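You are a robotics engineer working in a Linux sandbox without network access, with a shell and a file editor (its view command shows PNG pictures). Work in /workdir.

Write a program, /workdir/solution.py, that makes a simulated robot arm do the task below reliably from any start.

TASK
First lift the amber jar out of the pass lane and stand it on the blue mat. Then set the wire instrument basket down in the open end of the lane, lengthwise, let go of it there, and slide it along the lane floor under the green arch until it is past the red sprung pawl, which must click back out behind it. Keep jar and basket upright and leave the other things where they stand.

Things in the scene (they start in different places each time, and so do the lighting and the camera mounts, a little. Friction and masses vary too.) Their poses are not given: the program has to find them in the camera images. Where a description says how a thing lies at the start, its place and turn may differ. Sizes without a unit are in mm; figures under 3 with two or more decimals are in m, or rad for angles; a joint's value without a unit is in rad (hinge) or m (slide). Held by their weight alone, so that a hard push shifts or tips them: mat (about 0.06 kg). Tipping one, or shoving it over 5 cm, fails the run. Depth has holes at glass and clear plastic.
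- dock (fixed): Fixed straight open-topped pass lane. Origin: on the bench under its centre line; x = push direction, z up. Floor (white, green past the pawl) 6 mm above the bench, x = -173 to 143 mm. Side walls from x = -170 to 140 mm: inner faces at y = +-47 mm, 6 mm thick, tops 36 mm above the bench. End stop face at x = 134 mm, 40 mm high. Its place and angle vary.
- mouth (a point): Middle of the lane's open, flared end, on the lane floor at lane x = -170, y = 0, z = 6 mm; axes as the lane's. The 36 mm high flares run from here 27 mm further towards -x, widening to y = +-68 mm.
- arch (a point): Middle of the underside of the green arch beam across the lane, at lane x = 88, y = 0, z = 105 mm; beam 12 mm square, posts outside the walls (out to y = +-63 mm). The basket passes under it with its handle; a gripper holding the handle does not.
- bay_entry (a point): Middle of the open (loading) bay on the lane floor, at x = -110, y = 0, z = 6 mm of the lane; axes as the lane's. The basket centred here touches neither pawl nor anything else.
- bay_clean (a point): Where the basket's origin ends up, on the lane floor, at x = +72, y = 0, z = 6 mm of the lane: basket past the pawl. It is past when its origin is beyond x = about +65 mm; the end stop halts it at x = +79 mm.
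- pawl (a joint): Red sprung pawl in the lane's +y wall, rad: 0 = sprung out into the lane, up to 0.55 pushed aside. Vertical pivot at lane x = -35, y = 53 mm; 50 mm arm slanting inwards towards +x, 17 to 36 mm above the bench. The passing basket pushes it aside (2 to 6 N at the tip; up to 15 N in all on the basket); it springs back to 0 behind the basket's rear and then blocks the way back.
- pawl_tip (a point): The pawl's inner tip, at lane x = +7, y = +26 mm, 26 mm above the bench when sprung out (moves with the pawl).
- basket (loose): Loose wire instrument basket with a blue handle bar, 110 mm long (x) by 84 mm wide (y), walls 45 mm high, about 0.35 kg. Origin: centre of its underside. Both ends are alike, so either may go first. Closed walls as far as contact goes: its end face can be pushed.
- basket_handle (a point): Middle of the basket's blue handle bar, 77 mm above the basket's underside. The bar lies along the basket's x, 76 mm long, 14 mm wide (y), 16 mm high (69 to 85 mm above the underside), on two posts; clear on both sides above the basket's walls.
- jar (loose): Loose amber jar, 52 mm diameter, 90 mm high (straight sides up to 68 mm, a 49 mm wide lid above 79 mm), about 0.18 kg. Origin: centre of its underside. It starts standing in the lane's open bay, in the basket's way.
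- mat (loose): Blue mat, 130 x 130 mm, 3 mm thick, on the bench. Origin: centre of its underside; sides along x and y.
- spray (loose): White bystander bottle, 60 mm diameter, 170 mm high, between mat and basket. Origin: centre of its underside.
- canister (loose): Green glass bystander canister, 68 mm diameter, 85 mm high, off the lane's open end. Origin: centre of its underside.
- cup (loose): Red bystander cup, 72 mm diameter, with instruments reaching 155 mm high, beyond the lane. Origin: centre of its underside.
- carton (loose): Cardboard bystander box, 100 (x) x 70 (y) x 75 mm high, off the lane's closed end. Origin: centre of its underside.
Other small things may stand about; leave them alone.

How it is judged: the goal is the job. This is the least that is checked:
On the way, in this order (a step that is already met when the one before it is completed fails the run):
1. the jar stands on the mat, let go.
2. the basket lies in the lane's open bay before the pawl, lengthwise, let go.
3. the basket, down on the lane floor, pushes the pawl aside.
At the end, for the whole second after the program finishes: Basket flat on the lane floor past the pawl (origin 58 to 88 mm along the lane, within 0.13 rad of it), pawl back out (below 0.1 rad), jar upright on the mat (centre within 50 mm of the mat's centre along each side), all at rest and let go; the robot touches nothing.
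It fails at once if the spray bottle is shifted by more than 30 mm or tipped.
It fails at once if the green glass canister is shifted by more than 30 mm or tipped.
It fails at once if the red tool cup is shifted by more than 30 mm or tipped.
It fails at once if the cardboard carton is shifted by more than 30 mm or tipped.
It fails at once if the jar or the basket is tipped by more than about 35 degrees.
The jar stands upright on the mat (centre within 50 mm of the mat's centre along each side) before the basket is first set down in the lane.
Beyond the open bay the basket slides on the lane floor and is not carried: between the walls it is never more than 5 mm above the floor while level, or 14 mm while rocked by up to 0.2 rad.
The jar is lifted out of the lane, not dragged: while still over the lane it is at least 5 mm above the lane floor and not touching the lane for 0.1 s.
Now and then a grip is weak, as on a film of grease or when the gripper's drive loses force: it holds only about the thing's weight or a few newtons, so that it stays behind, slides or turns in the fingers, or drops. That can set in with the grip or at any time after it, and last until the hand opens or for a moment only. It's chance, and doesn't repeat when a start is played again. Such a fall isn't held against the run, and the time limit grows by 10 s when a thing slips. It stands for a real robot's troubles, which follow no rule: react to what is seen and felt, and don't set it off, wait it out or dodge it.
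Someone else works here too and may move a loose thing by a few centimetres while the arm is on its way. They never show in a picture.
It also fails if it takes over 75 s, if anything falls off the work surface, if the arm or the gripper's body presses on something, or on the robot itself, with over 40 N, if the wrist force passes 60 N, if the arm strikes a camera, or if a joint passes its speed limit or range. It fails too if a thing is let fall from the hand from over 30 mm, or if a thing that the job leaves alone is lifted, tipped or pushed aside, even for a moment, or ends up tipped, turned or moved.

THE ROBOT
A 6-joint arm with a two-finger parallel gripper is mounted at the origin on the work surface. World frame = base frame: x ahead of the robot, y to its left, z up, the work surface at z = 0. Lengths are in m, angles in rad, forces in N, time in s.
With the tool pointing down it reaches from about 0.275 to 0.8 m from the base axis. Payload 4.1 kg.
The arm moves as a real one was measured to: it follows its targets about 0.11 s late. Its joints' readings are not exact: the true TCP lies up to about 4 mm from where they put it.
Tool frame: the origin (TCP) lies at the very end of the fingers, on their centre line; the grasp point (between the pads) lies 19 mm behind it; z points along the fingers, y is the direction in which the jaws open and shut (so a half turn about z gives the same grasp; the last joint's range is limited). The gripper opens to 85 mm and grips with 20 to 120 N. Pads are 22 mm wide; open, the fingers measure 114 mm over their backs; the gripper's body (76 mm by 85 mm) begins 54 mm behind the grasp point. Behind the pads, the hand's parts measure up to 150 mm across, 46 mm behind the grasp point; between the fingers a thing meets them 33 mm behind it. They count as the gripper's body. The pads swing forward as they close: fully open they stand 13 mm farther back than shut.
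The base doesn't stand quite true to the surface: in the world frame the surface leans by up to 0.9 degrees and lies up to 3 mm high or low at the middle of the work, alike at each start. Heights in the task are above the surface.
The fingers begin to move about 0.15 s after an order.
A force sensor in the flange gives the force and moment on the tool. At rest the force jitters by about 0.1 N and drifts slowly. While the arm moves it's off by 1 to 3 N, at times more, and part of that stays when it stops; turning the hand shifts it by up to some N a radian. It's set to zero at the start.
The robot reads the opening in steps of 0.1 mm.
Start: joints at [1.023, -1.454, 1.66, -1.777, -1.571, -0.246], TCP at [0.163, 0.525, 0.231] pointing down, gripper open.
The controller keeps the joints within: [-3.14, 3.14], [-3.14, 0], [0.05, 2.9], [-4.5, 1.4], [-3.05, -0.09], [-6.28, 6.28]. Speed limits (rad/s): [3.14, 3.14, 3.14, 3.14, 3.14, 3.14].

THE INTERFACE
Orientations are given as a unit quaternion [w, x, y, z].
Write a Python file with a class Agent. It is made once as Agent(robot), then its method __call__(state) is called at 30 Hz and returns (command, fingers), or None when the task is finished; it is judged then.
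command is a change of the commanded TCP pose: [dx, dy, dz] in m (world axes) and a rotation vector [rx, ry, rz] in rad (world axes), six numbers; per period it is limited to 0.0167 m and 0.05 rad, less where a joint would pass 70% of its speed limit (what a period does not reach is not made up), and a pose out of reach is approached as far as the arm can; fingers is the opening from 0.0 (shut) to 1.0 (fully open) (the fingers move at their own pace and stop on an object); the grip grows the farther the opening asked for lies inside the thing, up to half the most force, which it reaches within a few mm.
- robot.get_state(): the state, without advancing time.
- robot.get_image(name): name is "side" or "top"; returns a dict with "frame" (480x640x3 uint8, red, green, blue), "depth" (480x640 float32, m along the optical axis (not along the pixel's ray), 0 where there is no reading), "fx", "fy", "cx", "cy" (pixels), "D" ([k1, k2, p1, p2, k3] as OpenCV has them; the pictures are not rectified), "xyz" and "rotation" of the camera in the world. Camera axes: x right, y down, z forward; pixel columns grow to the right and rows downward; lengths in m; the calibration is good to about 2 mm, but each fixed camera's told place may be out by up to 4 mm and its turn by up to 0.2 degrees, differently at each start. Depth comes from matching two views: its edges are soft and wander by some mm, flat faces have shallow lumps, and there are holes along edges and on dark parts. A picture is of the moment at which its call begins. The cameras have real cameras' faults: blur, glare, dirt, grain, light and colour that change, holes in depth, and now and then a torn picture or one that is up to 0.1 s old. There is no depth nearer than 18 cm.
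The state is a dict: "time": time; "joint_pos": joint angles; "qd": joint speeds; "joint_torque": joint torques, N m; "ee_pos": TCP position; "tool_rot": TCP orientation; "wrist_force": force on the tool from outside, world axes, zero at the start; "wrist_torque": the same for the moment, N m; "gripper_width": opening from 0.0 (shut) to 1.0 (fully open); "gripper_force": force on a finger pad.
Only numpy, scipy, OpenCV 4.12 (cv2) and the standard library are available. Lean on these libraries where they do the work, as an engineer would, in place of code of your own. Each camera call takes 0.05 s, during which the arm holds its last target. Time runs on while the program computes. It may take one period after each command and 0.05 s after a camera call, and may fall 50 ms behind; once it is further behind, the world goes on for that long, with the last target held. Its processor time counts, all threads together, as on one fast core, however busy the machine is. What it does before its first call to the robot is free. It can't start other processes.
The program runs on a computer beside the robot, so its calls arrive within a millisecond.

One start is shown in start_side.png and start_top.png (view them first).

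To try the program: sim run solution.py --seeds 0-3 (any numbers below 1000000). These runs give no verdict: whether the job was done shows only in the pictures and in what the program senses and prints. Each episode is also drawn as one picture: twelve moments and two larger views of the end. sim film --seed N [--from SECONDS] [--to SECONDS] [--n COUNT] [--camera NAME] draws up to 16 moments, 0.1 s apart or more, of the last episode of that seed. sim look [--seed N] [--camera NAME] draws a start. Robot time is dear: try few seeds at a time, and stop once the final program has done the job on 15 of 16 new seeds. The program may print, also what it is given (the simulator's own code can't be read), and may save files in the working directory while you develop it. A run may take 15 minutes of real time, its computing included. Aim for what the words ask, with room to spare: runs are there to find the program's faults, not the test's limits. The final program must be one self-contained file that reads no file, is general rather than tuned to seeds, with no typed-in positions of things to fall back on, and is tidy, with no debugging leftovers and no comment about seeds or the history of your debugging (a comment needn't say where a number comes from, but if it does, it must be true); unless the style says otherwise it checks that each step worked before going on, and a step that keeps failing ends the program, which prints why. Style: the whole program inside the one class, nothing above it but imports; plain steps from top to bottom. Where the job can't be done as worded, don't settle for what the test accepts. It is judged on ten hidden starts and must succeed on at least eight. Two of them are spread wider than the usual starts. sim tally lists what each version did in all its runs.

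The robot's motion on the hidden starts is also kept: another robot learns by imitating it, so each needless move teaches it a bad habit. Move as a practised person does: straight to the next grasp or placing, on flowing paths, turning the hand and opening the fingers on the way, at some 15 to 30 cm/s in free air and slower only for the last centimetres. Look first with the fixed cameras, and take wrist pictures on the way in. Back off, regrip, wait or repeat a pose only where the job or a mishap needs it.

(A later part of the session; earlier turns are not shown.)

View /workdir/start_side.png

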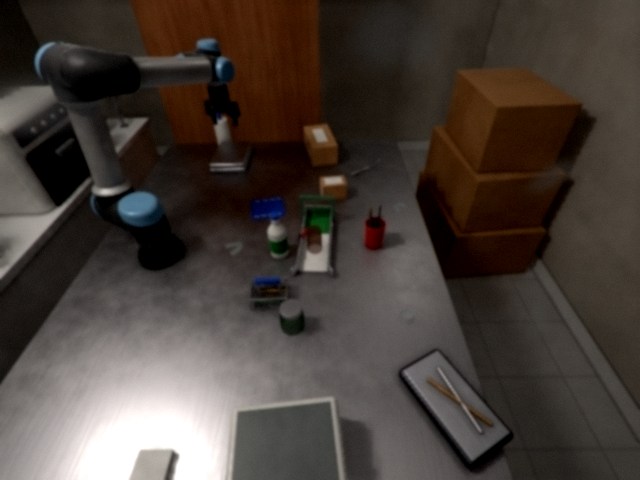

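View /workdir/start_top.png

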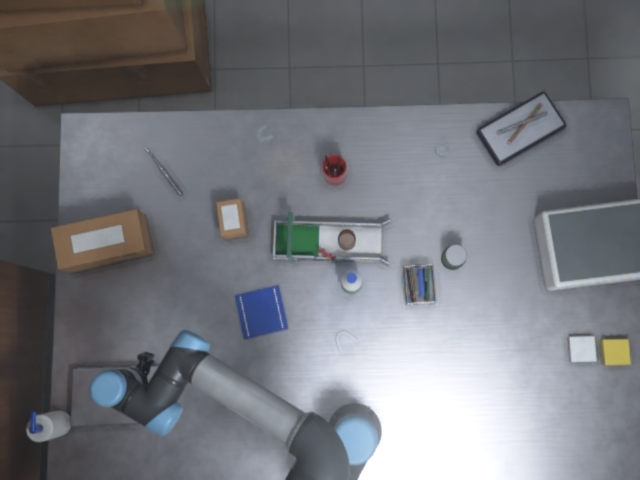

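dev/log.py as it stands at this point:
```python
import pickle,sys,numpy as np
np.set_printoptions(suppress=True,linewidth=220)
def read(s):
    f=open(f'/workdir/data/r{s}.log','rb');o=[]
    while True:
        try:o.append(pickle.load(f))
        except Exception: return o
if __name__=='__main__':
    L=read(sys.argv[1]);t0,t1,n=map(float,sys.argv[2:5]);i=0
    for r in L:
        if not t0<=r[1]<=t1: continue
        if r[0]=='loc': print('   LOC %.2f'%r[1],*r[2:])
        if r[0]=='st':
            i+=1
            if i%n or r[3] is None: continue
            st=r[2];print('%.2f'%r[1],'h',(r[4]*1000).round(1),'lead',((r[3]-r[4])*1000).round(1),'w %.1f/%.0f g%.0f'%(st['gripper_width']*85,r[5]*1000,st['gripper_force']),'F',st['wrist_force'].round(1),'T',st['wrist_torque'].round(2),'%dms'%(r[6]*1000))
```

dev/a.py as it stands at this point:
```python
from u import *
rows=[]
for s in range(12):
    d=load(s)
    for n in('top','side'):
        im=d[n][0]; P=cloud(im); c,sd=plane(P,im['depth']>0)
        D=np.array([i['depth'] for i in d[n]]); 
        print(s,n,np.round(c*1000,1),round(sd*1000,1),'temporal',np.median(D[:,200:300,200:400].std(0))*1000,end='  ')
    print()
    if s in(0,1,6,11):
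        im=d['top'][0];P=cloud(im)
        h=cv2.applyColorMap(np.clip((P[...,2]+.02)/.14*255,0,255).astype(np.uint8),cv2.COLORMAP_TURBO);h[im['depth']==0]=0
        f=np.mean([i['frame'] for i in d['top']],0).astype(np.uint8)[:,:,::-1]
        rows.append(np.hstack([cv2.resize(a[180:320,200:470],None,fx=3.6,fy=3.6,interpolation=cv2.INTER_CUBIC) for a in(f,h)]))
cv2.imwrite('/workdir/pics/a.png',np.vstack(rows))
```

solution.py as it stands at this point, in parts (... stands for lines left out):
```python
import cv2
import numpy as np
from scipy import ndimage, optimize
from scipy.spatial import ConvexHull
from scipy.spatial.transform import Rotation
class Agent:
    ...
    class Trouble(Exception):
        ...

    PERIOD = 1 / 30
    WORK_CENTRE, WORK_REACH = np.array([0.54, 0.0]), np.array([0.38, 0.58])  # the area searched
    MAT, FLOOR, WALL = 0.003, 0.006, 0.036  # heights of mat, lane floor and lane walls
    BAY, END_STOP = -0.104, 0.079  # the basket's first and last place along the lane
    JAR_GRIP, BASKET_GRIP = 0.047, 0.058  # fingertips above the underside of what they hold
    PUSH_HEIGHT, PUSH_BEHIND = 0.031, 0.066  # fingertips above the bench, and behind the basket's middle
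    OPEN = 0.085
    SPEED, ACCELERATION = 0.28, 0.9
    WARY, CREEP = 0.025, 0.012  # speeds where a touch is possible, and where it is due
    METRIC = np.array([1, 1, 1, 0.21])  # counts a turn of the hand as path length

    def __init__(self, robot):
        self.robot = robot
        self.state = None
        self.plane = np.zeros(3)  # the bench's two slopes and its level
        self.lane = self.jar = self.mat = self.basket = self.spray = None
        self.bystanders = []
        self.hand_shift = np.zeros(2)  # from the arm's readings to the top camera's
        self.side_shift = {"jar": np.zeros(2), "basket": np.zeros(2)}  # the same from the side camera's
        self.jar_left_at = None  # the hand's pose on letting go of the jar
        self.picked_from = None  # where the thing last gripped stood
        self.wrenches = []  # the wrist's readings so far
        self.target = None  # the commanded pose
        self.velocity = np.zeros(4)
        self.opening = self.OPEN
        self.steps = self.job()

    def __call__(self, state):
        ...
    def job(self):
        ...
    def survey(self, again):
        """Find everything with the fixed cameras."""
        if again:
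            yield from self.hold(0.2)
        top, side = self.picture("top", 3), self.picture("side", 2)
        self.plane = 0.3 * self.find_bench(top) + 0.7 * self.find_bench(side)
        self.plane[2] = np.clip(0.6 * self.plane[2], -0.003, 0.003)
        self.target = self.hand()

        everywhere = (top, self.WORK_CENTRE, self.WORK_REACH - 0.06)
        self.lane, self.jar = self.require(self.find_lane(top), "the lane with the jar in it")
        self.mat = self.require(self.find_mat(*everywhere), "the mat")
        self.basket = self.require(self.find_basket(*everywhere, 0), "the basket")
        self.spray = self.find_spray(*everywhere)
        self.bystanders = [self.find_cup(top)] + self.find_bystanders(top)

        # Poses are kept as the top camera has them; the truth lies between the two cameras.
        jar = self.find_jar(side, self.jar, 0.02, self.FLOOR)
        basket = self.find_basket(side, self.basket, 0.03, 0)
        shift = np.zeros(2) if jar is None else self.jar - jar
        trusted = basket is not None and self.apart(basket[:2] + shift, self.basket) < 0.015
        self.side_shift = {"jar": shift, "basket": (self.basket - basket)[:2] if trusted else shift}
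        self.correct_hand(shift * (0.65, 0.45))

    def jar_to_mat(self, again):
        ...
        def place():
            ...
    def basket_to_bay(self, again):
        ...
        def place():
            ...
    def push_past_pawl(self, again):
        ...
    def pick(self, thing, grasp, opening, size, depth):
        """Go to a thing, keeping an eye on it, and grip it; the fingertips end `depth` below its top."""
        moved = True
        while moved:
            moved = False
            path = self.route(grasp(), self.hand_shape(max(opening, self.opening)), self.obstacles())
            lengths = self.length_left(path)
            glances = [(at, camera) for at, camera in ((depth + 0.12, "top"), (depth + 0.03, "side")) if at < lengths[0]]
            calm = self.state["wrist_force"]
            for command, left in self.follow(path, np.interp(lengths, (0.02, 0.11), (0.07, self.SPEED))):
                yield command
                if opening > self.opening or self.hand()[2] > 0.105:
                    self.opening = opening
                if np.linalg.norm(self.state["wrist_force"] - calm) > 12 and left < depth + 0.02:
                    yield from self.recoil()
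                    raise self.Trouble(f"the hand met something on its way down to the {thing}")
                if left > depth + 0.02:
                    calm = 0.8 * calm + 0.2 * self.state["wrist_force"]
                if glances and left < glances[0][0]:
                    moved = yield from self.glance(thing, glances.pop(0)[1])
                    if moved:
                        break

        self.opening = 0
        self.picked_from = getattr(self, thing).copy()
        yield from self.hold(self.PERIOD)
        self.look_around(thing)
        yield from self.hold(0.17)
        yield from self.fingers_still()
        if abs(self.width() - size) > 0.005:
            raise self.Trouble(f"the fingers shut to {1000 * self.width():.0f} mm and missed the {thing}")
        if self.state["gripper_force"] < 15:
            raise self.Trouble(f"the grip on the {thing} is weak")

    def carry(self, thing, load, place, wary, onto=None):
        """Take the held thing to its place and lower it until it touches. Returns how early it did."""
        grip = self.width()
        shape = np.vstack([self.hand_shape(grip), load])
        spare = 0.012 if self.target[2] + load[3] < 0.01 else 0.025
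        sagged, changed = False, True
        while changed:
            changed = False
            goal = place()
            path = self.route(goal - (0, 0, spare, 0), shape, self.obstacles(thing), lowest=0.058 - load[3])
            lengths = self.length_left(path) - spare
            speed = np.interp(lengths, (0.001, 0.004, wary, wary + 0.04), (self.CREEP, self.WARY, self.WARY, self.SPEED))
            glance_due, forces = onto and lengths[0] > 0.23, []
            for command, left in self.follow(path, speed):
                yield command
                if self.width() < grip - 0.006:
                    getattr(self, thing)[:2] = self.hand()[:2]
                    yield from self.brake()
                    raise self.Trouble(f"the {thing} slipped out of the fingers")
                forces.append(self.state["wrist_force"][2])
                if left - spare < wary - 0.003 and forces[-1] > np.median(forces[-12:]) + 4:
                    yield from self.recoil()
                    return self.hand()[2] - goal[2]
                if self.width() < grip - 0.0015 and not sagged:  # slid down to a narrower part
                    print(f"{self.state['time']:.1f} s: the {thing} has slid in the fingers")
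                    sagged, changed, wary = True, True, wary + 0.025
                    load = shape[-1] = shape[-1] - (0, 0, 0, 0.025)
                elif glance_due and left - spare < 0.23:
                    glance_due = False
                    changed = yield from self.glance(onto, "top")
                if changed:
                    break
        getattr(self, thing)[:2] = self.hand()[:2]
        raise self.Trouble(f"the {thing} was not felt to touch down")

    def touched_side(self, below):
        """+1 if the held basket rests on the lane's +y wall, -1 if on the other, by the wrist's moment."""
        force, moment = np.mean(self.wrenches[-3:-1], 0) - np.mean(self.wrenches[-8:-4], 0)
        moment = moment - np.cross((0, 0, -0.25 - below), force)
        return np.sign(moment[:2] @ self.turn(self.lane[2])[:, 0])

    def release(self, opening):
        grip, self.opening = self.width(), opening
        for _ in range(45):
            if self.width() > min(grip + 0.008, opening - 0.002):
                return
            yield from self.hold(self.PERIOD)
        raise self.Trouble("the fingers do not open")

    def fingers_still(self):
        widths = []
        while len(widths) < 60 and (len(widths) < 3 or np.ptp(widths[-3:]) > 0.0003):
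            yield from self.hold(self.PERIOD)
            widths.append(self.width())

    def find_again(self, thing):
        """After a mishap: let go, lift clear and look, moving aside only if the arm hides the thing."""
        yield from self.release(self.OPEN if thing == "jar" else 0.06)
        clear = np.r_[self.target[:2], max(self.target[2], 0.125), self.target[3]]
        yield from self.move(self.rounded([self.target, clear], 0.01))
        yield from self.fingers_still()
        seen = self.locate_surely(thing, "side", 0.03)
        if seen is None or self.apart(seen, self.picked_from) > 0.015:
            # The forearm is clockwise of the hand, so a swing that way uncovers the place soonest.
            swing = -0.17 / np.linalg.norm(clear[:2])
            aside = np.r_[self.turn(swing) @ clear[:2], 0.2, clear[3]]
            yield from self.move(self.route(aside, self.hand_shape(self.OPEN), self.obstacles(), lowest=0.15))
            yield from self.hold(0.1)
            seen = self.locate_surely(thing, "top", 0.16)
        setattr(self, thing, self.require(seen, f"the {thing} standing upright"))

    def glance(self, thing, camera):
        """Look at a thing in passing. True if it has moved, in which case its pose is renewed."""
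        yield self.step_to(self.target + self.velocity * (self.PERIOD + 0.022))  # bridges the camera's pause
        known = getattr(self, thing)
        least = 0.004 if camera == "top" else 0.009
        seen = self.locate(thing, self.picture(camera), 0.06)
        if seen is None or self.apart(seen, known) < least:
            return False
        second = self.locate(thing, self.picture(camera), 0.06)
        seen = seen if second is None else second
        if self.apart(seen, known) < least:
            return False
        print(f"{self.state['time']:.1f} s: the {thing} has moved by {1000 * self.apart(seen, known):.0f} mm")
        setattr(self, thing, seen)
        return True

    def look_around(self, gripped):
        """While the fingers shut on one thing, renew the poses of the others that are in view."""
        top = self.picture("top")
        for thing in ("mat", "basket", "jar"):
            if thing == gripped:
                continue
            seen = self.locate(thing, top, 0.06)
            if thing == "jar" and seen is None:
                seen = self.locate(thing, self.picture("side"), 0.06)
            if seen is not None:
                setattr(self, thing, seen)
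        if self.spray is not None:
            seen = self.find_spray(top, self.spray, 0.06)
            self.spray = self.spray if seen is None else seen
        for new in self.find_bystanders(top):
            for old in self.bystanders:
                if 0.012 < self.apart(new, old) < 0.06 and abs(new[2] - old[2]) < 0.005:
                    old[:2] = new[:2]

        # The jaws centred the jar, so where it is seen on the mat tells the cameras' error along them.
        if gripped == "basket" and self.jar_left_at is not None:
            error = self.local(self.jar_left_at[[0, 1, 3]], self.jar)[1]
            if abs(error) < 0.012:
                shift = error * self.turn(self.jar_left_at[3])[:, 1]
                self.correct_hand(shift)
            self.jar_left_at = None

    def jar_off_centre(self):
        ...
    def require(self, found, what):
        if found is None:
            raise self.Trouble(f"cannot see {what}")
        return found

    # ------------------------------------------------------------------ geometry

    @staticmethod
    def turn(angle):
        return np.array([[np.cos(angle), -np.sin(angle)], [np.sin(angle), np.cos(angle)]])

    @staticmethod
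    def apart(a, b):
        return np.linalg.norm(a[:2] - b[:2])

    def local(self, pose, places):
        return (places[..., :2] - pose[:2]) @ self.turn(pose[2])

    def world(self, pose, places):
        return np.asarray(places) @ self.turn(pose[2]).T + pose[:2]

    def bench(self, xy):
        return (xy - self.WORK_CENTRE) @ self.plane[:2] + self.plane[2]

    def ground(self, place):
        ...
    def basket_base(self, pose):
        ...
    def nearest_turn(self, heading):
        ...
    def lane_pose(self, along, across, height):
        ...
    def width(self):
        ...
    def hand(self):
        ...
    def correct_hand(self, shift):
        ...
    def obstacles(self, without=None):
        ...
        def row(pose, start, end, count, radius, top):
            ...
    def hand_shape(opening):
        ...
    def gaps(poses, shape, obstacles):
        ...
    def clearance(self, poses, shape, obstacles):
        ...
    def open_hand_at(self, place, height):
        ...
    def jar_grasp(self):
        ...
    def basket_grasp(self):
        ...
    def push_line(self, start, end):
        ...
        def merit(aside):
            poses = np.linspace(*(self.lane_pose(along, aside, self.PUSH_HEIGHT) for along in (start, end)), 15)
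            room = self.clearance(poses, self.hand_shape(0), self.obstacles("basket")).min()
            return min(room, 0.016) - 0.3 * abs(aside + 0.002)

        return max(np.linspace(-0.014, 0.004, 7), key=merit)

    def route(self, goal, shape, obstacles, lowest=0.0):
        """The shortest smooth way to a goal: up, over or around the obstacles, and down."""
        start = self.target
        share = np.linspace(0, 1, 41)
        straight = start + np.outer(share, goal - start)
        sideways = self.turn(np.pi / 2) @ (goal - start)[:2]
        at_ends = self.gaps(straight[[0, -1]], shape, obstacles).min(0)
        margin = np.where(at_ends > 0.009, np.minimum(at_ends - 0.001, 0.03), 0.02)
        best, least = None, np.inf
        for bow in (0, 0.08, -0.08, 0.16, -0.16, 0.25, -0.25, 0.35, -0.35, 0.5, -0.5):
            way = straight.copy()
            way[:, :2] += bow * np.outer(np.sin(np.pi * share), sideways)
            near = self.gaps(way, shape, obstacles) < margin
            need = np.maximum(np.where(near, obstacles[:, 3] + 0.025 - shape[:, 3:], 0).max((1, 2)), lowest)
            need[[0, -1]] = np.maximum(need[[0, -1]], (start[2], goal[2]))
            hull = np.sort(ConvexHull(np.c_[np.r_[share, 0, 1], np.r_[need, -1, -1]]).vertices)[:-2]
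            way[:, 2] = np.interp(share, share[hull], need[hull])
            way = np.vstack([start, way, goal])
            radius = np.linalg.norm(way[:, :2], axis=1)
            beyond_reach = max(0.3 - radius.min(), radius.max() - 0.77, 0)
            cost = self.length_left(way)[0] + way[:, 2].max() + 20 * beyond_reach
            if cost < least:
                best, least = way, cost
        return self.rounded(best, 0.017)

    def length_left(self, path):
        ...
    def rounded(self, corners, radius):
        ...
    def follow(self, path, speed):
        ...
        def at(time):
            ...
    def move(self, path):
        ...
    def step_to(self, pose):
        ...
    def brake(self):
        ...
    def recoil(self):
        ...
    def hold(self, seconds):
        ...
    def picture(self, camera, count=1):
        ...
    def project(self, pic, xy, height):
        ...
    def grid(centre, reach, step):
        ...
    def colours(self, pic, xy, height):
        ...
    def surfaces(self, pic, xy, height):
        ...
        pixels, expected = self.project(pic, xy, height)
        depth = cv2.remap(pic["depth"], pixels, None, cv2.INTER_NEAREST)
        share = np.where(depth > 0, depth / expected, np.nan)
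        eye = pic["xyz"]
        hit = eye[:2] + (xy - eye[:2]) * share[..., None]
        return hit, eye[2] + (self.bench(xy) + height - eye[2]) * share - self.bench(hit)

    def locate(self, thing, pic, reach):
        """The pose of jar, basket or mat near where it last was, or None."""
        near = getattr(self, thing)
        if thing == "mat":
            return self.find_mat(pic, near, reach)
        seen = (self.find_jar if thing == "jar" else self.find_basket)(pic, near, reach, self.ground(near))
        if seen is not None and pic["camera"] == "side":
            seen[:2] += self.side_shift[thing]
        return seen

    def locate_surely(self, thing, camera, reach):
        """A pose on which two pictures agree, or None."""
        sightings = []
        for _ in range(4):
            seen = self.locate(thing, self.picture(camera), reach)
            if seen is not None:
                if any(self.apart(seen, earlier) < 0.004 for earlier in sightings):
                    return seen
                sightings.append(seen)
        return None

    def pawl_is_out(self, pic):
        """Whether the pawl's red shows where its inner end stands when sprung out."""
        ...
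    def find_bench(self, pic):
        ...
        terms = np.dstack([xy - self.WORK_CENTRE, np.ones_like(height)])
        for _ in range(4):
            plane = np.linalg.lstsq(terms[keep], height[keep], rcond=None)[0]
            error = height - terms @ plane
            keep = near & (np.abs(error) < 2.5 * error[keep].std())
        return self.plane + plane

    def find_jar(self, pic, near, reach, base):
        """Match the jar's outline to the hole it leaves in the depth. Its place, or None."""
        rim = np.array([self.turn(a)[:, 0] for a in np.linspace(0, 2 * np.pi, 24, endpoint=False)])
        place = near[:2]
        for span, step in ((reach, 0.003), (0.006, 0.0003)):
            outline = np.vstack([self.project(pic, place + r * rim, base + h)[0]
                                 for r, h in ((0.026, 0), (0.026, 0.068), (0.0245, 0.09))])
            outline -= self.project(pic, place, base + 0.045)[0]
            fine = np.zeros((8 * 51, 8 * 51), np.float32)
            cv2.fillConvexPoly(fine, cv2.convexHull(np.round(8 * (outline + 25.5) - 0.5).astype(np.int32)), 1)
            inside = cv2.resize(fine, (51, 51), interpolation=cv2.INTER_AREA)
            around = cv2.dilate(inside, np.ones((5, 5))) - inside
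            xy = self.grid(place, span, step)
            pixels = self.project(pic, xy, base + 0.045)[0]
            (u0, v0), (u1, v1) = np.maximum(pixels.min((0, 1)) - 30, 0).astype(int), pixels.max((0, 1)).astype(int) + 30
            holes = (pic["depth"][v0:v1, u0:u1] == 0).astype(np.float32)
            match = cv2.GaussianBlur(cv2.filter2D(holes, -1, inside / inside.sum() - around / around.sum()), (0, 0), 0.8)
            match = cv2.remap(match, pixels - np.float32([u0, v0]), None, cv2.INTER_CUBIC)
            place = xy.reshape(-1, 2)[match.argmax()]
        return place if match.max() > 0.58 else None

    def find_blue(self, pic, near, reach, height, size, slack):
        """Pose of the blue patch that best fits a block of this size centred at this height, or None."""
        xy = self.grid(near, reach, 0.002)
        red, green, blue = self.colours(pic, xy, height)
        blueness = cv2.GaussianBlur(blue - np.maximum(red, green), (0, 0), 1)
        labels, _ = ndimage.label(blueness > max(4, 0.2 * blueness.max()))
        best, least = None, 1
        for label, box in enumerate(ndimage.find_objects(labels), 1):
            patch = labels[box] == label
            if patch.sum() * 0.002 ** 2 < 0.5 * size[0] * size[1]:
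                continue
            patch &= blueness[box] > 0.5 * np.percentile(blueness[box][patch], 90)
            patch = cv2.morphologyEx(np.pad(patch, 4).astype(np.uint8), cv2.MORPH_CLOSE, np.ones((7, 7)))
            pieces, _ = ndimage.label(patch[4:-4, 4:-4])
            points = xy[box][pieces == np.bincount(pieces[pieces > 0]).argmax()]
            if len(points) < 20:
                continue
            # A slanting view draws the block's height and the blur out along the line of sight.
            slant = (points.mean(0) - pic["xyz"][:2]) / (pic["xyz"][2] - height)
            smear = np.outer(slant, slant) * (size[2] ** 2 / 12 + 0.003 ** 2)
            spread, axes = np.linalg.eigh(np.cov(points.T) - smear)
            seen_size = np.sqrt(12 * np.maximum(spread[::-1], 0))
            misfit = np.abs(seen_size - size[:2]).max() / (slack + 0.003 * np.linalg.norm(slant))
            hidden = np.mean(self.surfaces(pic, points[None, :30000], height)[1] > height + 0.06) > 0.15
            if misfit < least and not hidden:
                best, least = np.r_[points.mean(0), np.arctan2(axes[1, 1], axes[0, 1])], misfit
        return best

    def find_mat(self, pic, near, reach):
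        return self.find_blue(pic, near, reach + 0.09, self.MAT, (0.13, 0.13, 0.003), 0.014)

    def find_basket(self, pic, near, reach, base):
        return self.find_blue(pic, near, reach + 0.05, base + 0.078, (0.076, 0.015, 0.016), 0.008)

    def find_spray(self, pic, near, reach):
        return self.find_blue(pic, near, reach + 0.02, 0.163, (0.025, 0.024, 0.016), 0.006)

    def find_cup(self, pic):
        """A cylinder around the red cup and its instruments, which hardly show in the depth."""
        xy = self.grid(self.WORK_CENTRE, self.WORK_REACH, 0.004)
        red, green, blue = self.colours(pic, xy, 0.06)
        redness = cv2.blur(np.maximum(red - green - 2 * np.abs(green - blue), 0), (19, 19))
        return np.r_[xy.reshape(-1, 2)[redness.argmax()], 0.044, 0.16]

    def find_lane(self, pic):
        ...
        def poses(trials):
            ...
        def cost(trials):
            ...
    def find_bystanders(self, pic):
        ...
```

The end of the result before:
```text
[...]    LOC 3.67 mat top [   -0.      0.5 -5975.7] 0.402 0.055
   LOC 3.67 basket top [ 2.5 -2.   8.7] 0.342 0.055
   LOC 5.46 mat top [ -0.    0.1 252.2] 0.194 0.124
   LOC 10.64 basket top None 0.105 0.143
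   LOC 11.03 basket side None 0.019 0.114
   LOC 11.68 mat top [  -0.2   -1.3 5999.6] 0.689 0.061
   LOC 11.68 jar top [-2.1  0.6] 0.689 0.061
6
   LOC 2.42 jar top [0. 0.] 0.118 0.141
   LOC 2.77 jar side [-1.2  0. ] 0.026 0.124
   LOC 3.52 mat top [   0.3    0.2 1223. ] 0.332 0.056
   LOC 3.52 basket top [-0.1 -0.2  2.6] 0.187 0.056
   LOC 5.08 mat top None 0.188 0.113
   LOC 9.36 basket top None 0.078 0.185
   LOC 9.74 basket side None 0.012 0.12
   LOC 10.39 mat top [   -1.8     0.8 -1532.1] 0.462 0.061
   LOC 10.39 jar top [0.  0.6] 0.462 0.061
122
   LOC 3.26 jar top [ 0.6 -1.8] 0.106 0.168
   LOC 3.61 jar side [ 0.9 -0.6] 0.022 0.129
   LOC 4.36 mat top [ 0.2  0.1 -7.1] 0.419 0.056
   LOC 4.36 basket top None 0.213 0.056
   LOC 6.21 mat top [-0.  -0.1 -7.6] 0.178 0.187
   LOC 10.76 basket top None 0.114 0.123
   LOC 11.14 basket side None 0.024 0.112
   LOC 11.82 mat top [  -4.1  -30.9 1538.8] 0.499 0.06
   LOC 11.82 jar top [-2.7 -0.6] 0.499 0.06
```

```bash
cd /workdir; python3 dev/log.py 0 10.7 11.6 1; cat > dev/miss.py <<'E'
import sys; sys.path.insert(0,'/workdir')
from log import *; import cv2
from solution import Agent
class Rb:
    def get_image(s,n): return s.im
def cases(seeds):
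    for s in seeds:
        a=Agent(Rb())
        for r in read(s):
            if r[0]=='st': a.__dict__.update(r[7]); a.state=r[2]; a.target=r[3]
            if r[0]=='img': a.robot.im=r[3]
            if r[0]=='loc': yield s,a,r,a.picture(r[3])
if __name__=='__main__':
    T=[]
    for s,a,r,p in cases(sys.argv[1:]):
        if a.locate(r[2],p,.06) is None:
            u,v=a.project(p,getattr(a,r[2])[:2],.05)[0].astype(int)
            c=p['frame'][v-50:v+50,u-50:u+50,::-1]; c=(255*(c/c.max())**.7).astype(np.uint8)
            if r[2]=='jar': c[p['depth'][v-50:v+50,u-50:u+50]==0]=(255,0,255)
            T.append(cv2.putText(cv2.resize(c,None,fx=3,fy=3),f'{s} {r[1]:.1f} {r[2]} {r[3]}',(3,15),0,.55,(0,0,255),2))
    while len(T)%5:T.append(T[0]*0)
    cv2.imwrite('/workdir/pics/a.png',np.vstack([np.hstack(T[i:i+5]) for i in range(0,len(T),5)]))
E
python3 dev/miss.py 0 5 6 122
```

View /workdir/pics/a.png

```text
10.72 h [ 496.8  221.    58.  1577.9] lead [ 0. -0. -0.  0.] w 26.9/0 g0 F [-1.9  0.5  0.3] T [ 0.01  0.06 -0.01] 0ms
10.75 h [ 496.8  221.    58.  1577.9] lead [ 0. -0. -0. -0.] w 21.9/0 g0 F [-2.4  0.7  0.1] T [0.01 0.05 0.  ] 0ms
10.78 h [ 496.8  221.    58.  1577.9] lead [ 0. -0. -0. -0.] w 16.9/0 g0 F [-2.   0.1  0.3] T [ 0.02  0.07 -0.  ] 0ms
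10.82 h [ 496.9  221.    58.1 1577.9] lead [-0.1 -0.  -0.1  0. ] w 12.9/0 g60 F [-1.1 -0.2  1.7] T [-0.04  0.06 -0.16] 0ms
10.85 h [ 497.   221.    58.2 1577.9] lead [-0.1 -0.  -0.2  0. ] w 12.9/0 g59 F [-1.3  0.5  1.4] T [ 0.06 -0.01  0.  ] 0ms
10.88 h [ 497.   221.    58.2 1577.9] lead [-0.1 -0.   0.8  0. ] w 12.9/0 g59 F [-1.4  0.5  2.2] T [ 0.06 -0.    0.01] 5ms
10.92 h [ 497.   221.    58.2 1577.9] lead [-0.1 -0.   1.9  0. ] w 12.9/0 g59 F [-1.1  0.5  1.7] T [ 0.06 -0.03  0.  ] 0ms
10.95 h [ 496.9  221.    58.2 1577.9] lead [-0.  -0.   4.3  0. ] w 12.9/0 g59 F [-1.6  0.3 -1.6] T [0.04 0.05 0.  ] 0ms
10.98 h [ 496.7  221.    58.5 1577.9] lead [ 0.1  0.   7.5 -0. ] w 12.9/0 g58 F [-1.7  0.1 -3.3] T [-0.01  0.1  -0.06] 0ms
11.02 h [ 496.5  221.    59.2 1577.9] lead [ 0.3  0.  11.3  0. ] w 12.9/0 g59 F [-1.8 -0.1 -3.7] T [0.03 0.08 0.  ] 0ms
11.05 h [ 496.5  220.9   60.8 1577.9] lead [ 0.4  0.1 15.3  0. ] w 13.2/0 g45 F [-1.3  0.4 -3.9] T [0.03 0.09 0.01] 0ms
11.08 h [ 496.4  220.9   63.2 1577.9] lead [ 0.4  0.1 19.4  0. ] w 13.7/0 g13 F [-2.  -0.6 -3.6] T [-0.    0.06  0.02] 0ms
11.12 h [ 496.5  220.9   66.6 1577.9] lead [ 0.4  0.  23.4  0. ] w 13.7/0 g8 F [-0.9 -0.5 -2.2] T [ 0.05 -0.3   0.02] 0ms
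11.15 h [ 496.5  220.9   71.  1577.8] lead [ 0.3 -0.  27.5 -0. ] w 13.7/0 g7 F [-2.8  0.1 -3.1] T [-0.02  0.11  0.01] 1ms
11.18 h [ 496.6  220.9   76.4 1577.8] lead [ 0.4 -0.2 31.4 -0.2] w 13.7/0 g6 F [-3.2  0.8 -3.2] T [0.01 0.19 0.  ] 0ms
11.22 h [ 496.6  220.9   82.7 1577.8] lead [ 0.4 -0.5 34.4 -0.5] w 13.7/0 g4 F [-3.9  1.3 -3.8] T [ 0.    0.19 -0.  ] 0ms
11.25 h [ 496.7  220.8   90.  1577.8] lead [ 0.4 -1.  36.4 -0.9] w 12.3/0 g0 F [-1.9  0.9 -0.9] T [0.02 0.06 0.  ] 0ms
11.28 h [ 496.9  220.8   98.2 1577.7] lead [ 0.4 -1.4 34.9 -1.2] w 6.9/0 g0 F [-2.7  0.2 -0.8] T [ 0.02  0.05 -0.01] 0ms
11.32 h [ 497.   220.6  106.9 1577.5] lead [ 0.3 -1.5 30.2 -1.2] w 1.7/0 g0 F [-3.2 -0.9 -0.5] T [0.01 0.06 0.01] 0ms
11.35 h [ 497.3  220.3  115.6 1577.3] lead [ 0.1 -1.3 22.8 -1.1] w 0.1/0 g0 F [-2.7 -0.2  0.9] T [ 0.02  0.07 -0.01] 0ms
11.38 h [ 497.6  220.   123.4 1577. ] lead [-0.2 -1.  15.1 -0.8] w 0.0/60 g0 F [-2.4 -0.5  1.2] T [ 0.    0.06 -0.  ] 0ms
11.42 h [ 497.8  219.7  129.5 1576.7] lead [-0.5 -0.7  8.9 -0.5] w 0.0/60 g0 F [-2.  -1.6  0.4] T [-0.01  0.04  0.  ] 0ms
11.45 h [ 497.9  219.4  133.6 1576.5] lead [-0.5 -0.5  4.8 -0.3] w 0.0/60 g0 F [-2.  -0.4  0.6] T [-0.02  0.05  0.  ] 0ms
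11.48 h [ 497.9  219.3  136.  1576.4] lead [-0.5 -0.3  2.4 -0.2] w 0.0/60 g0 F [-2.1  0.3 -0. ] T [-0.01  0.06  0.  ] 0ms
11.52 h [ 497.7  219.2  137.3 1576.3] lead [-0.4 -0.2  1.1 -0.1] w 0.0/60 g0 F [-2.   0.1  0. ] T [ 0.01  0.05 -0.01] 0ms
11.55 h [ 497.6  219.1  137.9 1576.2] lead [-0.2 -0.1  0.5 -0.1] w 1.3/60 g0 F [-1.7  0.6  0. ] T [ 0.    0.06 -0.  ] 0ms
11.58 h [ 497.5  219.1  138.2 1576.2] lead [-0.2 -0.1  0.2 -0. ] w 5.9/60 g0 F [-1.9  0.3 -0.4] T [ 0.01  0.06 -0.  ] 0ms
```

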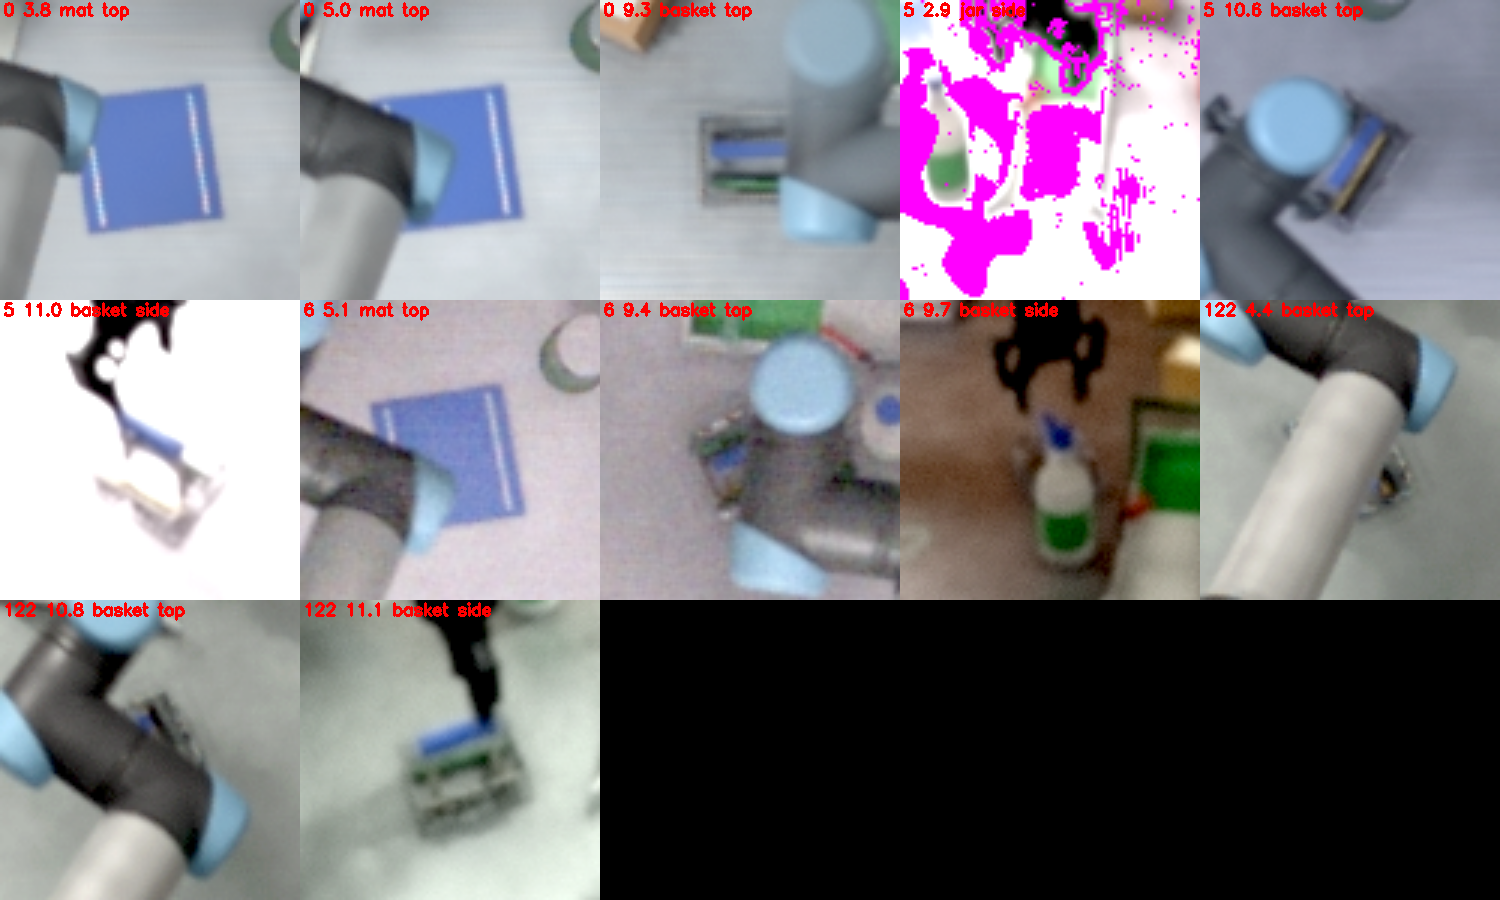

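```bash
cd /workdir; python3 - <<'E'
s=open('solution.py').read()
def rep(a,b):
    global s
    assert s.count(a)==1,a
    s=s.replace(a,b)
def cut(a,b,new):
    global s
    i=s.index(a); j=s.index(b,i); s=s[:i]+new+s[j:]
cut("    def locate(","    def locate_surely",'''    def locate(self, thing, pic, reach):
        """The pose of jar, basket or mat near where it last was, or None."""
        near = getattr(self, thing).copy()
        base = self.ground(near)
        shift = self.side_shift[thing] if pic["camera"] == "side" else 0
        near[:2] -= shift
        if thing == "jar":
            seen = self.find_jar(pic, near, reach, base)
        else:
            base = base if thing == "basket" else 0
            seen = self.find_blue(thing, pic, near, reach, base)
            if seen is None:
                seen = self.track_blue(thing, pic, near, base)
        if seen is not None:
            seen[:2] += shift
        return seen

''')
cut("    def find_blue(","        red, green, blue",'''    def find_blue(self, thing, pic, near, reach, base=0):
        """Pose of the blue patch that best fits the whole of a thing's blue part, or None."""
        size, height, slack = self.BLUE[thing]
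        height += base
        xy = self.grid(near, reach + 0.7 * size[0], 0.002)
''')
rep('''                best, least = np.r_[points.mean(0), np.arctan2(axes[1, 1], axes[0, 1])], misfit
''','''                heading = np.arctan2(axes[1, 1], axes[0, 1])
                if thing == "mat":  # a square has no long axis
                    heading = np.radians(cv2.minAreaRect(np.float32(1000 * points))[2])
                best, least = np.r_[points.mean(0), heading], misfit
''')
cut("    def find_mat(","    def find_cup",'''    def track_blue(self, thing, pic, near, base):
        """For a partly hidden thing: the pose nearest its last one that agrees with the picture, or None."""
        size, height, _ = self.BLUE[thing]
        height += base
        xy = self.grid(near, 0.06 + 0.7 * size[0], 0.002)
        red, green, blue = self.colours(pic, xy, height)
        level = self.surfaces(pic, xy, height)[1]
        hidden = cv2.dilate(cv2.medianBlur(np.uint8(level > height + 0.04), 3), np.ones((9, 9))) > 0
        blueness = cv2.GaussianBlur(blue - np.maximum(red, green), (0, 0), 1) * ~hidden
        area = size[0] * size[1] / 0.002 ** 2
        full = np.sort(blueness, axis=None)[-int(0.15 * area)]
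        if full < max(4, 0.06 * np.median(blue)):
            return None
        labels, _ = ndimage.label(blueness > 0.5 * full)
        hidden |= np.where(labels > 0, np.bincount(labels.ravel())[labels] > 5 * area, np.isnan(level))
        evidence = np.float32(np.clip(2 * blueness / full - 1, -0.5, 1) * ~hidden)

        slant = (near[:2] - pic["xyz"][:2]) / (pic["xyz"][2] - height)
        corners = np.array([(1, 1), (1, -1), (-1, -1), (-1, 1)]) * size[:2] / 2
        distance = np.linalg.norm(xy - near[:2], axis=-1)
        best, most = None, 0.25
        for turned in np.linspace(-0.36, 0.36, 7):
            outline = np.vstack([corners @ self.turn(near[2] + turned).T + up * size[2] * slant for up in (-0.5, 0.5)])
            half = int(np.abs(outline).max() / 0.002) + 2
            inside = self.silhouette(outline / 0.002, half)
            score = cv2.filter2D(evidence, -1, inside / inside.sum()) - 0.8 * distance - 0.1 * abs(turned)
            score[distance > 0.06] = 0
            if score.max() > most:
                best, most = np.r_[xy.reshape(-1, 2)[score.argmax()], near[2] + turned], score.max()
        return best

''')
cut("            fine = np.zeros((8 * 51","            around = cv2.dil","            inside = self.silhouette(outline, 25)\n")
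rep("    def find_jar(",'''    @staticmethod
    def silhouette(outline, half):
        """A square template, 2 * half + 1 pixels wide, filled within the points' convex hull."""
        side = 2 * half + 1
        fine = np.zeros((8 * side, 8 * side), np.uint8)
        cv2.fillConvexPoly(fine, cv2.convexHull(np.int32(np.round(8 * outline + 4 * side - 0.5))), 255)
        return np.float32(cv2.resize(fine, (side, side), interpolation=cv2.INTER_AREA)) / 255

    def find_jar(''')
rep("self.find_mat(*everywhere)",'self.find_blue("mat", *everywhere)')
rep("self.find_basket(*everywhere, 0)",'self.find_blue("basket", *everywhere)')
rep("self.find_spray(*everywhere)",'self.find_blue("spray", *everywhere)')
rep("self.find_basket(side, self.basket, 0.03, 0)",'self.find_blue("basket", side, self.basket, 0.03)')
rep("self.find_spray(top, self.spray, 0.06)",'self.find_blue("spray", top, self.spray, 0.06)')
rep("    OPEN = 0.085\n",'''    BLUE = {  # the blue parts: size, height of the middle, and how far the size seen may be off
        "mat": ((0.13, 0.13, 0.003), 0.003, 0.012),
        "basket": ((0.076, 0.015, 0.016), 0.078, 0.008),
        "spray": ((0.025, 0.024, 0.016), 0.163, 0.006),
    }
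    OPEN = 0.085
    WEAK = 20  # a pad force under this is no firm grip
''')
rep('least = 0.004 if camera == "top" else 0.009','least = 0.006 if camera == "top" else 0.011')
cut("    def carry(","    def touched_side",'''    def carry(self, thing, load, place, wary, onto=None):
        """Take the held thing to its place and lower it until it touches. Returns how early it did."""
        grip, start = self.width(), self.target.copy()
        shape = np.vstack([self.hand_shape(grip), load])
        spare = 0.012 if start[2] + load[3] < 0.01 else 0.025  # how far below its place to feel for it
        sagged, changed = False, True
        while changed:
            changed = False
            goal = place()
            path = self.route(goal - (0, 0, spare, 0), shape, self.obstacles(thing), 0.058 - shape[-1, 3], laden=True)
            lengths = self.length_left(path) - spare
            speed = np.interp(lengths, (0.001, 0.004, wary, wary + 0.04), (self.CREEP, self.WARY, self.WARY, self.SPEED))
            glance_due, forces = onto and lengths[0] > 0.11, []
            for command, left in self.follow(path, speed):
                yield command
                forces.append(self.state["wrist_force"][2])
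                if self.width() < grip - 0.006:
                    getattr(self, thing)[:2] = self.hand()[:2]
                    yield from self.brake()
                    raise self.Trouble(f"the {thing} slipped out of the fingers")
                if self.state["gripper_force"] < self.WEAK and np.linalg.norm((self.hand() - start)[:3]) < 0.012:
                    yield from self.put_back(start)
                    raise self.Trouble(f"the grip on the {thing} went weak")
                if left - spare < wary - 0.003 and forces[-1] > np.median(forces[-12:]) + 4:
                    yield from self.recoil()
                    break
                if self.width() < grip - 0.0015 and not sagged:  # held by a narrower part now
                    print(f"{self.state['time']:.1f} s: the {thing} has slid down in the fingers")
                    sagged, changed, wary = True, True, wary + 0.025
                    shape[-1, 3] -= 0.025
                elif glance_due and left - spare < 0.11:
                    glance_due = False
                    changed = yield from self.glance(onto, "top")
                if changed:
                    break
        return self.target[2] - goal[2]

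    def put_back(self, start):
        """Lower a thing that has only just been lifted to where it stood."""
        yield from self.recoil()
        yield from self.hold(0.1)
        hanging = self.state["wrist_force"][2]
        for command, _ in self.follow(self.rounded([self.target, start], 0.004), self.WARY):
            yield command
            if self.state["wrist_force"][2] > hanging + 7:
                yield from self.recoil()
                break
        self.in_fingers = self.width() > 0.008

''')
rep('''        if self.state["gripper_force"] < 15:
''','''        if self.state["gripper_force"] < self.WEAK:
            self.in_fingers = True
''')
rep('''        yield from self.release(self.OPEN if thing == "jar" else 0.06)
''','''        yield from self.release(self.OPEN if thing == "jar" else 0.06)
        if self.in_fingers:
            self.in_fingers = False
            yield from self.fingers_still()
            return
''')
rep('''        self.wrenches = []''','''        self.in_fingers = False  # whether it still stands between the fingers after a mishap
        self.wrenches = []''')
rep("obstacles, lowest=0.0):","obstacles, lowest=0.0, laden=False):")
rep('''up, over or around the obstacles, and down."""
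        start = self.target
''','''up, over or around the obstacles, and down. Loads stay low."""
        start = self.target
        if not laden and self.apart(start, goal) < 0.004 and abs(start[3] - goal[3]) < 0.1:
            return self.rounded([start, goal], 0.004)
''')
cut("        for bow in (0,","            near = self.gaps",'''        bows = [0 * share] + [depth * np.sin(np.pi * share) * (1 + skew * np.cos(np.pi * share))
                              for depth in (0.07, -0.07, 0.14, -0.14, 0.22, -0.22, 0.32, -0.32) for skew in (0, 0.8, -0.8)]
        for bow in bows:
            way = straight.copy()
            way[:, :2] += np.outer(bow, sideways)
''')
rep("+ way[:, 2].max() + 20","+ (2 if laden else 0.3) * way[:, 2].max() + 20")
open('solution.py','w').write(s)
E
cat > dev/t3.py <<'E'
from miss import *; import time
for s,a,r,p in cases(sys.argv[1:]):
    if r[2]=='jar': continue
    th=r[2]
    if th=='mat' and s in('0','5','6','122'):
        a.robot.im=[x for x in read(s) if x[0]=='img'][0][3]; a.mat=np.r_[a.mat[:2],a.find_blue('mat',a.picture('top'),a.mat,.06)[2]]
    true=getattr(a,th).copy(); out=[];t=time.process_time()
    for d in [(0,0,0)]+[(.03*np.cos(x),.03*np.sin(x),.2*np.sin(3*x+1)) for x in np.arange(6)*1.047]:
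        setattr(a,th,true+d); q=a.locate(th,p,.06); out.append(None if q is None else round(1000*a.apart(q,true)))
    setattr(a,th,true); print(s,'%.1f'%r[1],th,r[3],r[5],out,'%dms'%((time.process_time()-t)/7*1000))
E
OMP_NUM_THREADS=1 python3 dev/t3.py 0 5 6 122
```

```text
0 3.8 mat top 0.258 [0, 2, 2, 2, 0, 1, 1] 34ms
0 3.8 basket top 0.28 [0, 0, 1, 1, 0, 1, 1] 4ms
0 5.0 mat top 0.198 [0, 2, 2, 2, 2, 1, 1] 31ms
0 9.3 basket top 0.107 [4, 6, 7, 4, 6, 6, 7] 19ms
0 9.7 basket side 0.018 [1, 1, 0, 0, 0, 0, 1] 3ms
0 10.4 mat top 0.489 [2, 3, 2, 2, 2, 2, 3] 5ms
0 12.1 basket side 0.002 [1, 2, 1, 1, 2, 1, 1] 6ms
0 12.1 basket side 0.002 [1, 2, 2, 1, 1, 1, 1] 3ms
0 12.3 basket side 0.002 [1, 1, 0, 0, 0, 0, 0] 3ms
0 13.0 mat top 0.489 [0, 0, 0, 0, 0, 0, 0] 6ms
5 3.7 mat top 0.402 [0, 0, 1, 1, 1, 0, 0] 5ms
5 3.7 basket top 0.342 [1, 1, 0, 0, 1, 0, 0] 3ms
5 5.5 mat top 0.194 [0, 0, 0, 0, 0, 0, 0] 5ms
5 10.6 basket top 0.105 [6, 6, 6, 9, 8, 6, 6] 16ms
5 11.0 basket side 0.019 [None, None, None, None, None, None, None] 16ms
5 11.7 mat top 0.689 [1, 1, 1, 1, 1, 1, 1] 6ms
6 3.5 mat top 0.332 [0, 0, 0, 0, 0, 0, 0] 6ms
6 3.5 basket top 0.187 [1, 1, 0, 1, 1, 0, 0] 3ms
6 5.1 mat top 0.188 [0, 0, 2, 2, 0, 1, 1] 29ms
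6 9.4 basket top 0.078 [2, None, None, None, None, None, None] 19ms
6 9.7 basket side 0.012 [None, None, None, None, None, None, None] 22ms
6 10.4 mat top 0.462 [2, 2, 2, 2, 2, 2, 2] 5ms
122 4.4 mat top 0.419 [0, 0, 0, 0, 0, 0, 0] 6ms
122 4.4 basket top 0.213 [0, 0, 1, 0, 0, 0, 0] 3ms
122 6.2 mat top 0.178 [0, 0, 0, 0, 0, 0, 0] 5ms
122 10.8 basket top 0.114 [None, None, None, None, None, None, None] 7ms
122 11.1 basket side 0.024 [2, 2, 1, 2, 2, 2, 1] 18ms
122 11.8 mat top 0.499 [31, 31, 31, 31, 31, 31, 31] 5ms
```

```bash
cd /workdir/dev; cat > t4.py <<'E'
from miss import *
T=[]
for s,a,r,p in cases(['5','122']):
    if (s,round(r[1],1),r[2]) in(('5',11.0,'basket'),('122',11.1,'basket'),('5',10.6,'basket'),('5',3.7,'basket')):
        xy=a.grid(a.basket,.11,.002);R,G,B=a.colours(p,xy,.078);h=a.surfaces(p,xy,.078)[1];bl=B-np.maximum(R,G);print(bl.max(),np.median(B))
        T.append(np.hstack([np.clip(np.dstack([B,G,R]),0,255).astype(np.uint8),cv2.applyColorMap(np.clip(np.nan_to_num(h)/.2*255,0,255).astype(np.uint8),20)*np.isfinite(h)[...,None].astype(np.uint8),cv2.cvtColor(np.clip(bl/bl.max()*255,0,255).astype(np.uint8),8)]))
cv2.imwrite('../pics/a.png',cv2.resize(np.vstack(T),None,fx=2.5,fy=2.5,interpolation=0))
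# picture-to-picture shifts
for s in (0,5,6,122):
    I=[(r[1],np.log(r[3]['frame'].mean(-1)+10)) for r in read(s) if r[0]=='img' and r[2]=='top']
    print(s,[(round(t,1),np.round(cv2.phaseCorrelate(cv2.GaussianBlur(I[0][1][90:220,470:630],(0,0),1),cv2.GaussianBlur(i[90:220,470:630],(0,0),1),cv2.createHanningWindow((160,130),6))[0],1).tolist()) for t,i in I[1:]])
E
python3 t4.py
```

View /workdir/pics/a.png

```text
49.422577 87.38333
51.135212 88.985504
71.0 255.0
63.765446 102.07627
0 [(0.0, [-0.0, 0.5]), (0.0, [-0.0, 0.5]), (2.7, [-0.1, 0.5]), (3.8, [-0.1, 0.6]), (5.0, [0.0, 0.5]), (9.3, [-0.1, 0.6]), (10.4, [-0.1, 0.5]), (13.0, [-0.0, 0.5]), (22.4, [0.0, 0.5])]
5 [(0.0, [0.0, 0.5]), (0.0, [0.0, 0.5]), (2.5, [0.1, 0.5]), (3.7, [0.1, 0.5]), (5.5, [0.0, 0.5]), (10.6, [0.0, 0.5]), (11.7, [0.1, 0.5]), (21.3, [0.1, 0.5])]
6 [(0.0, [-0.0, 0.4]), (0.0, [-0.0, 0.6]), (2.4, [0.0, 0.6]), (3.5, [-0.0, 0.5]), (5.1, [-0.1, 0.5]), (9.4, [-0.1, 0.5]), (10.4, [0.0, 0.5]), (20.2, [0.0, 0.5])]
122 [(0.0, [-0.1, 0.5]), (0.0, [-0.1, 0.5]), (3.3, [0.1, 0.4]), (4.4, [0.0, 0.4]), (6.2, [-0.0, 0.5]), (10.8, [-0.0, 0.5]), (11.8, [0.0, 0.5]), (21.0, [0.0, 0.5])]
```

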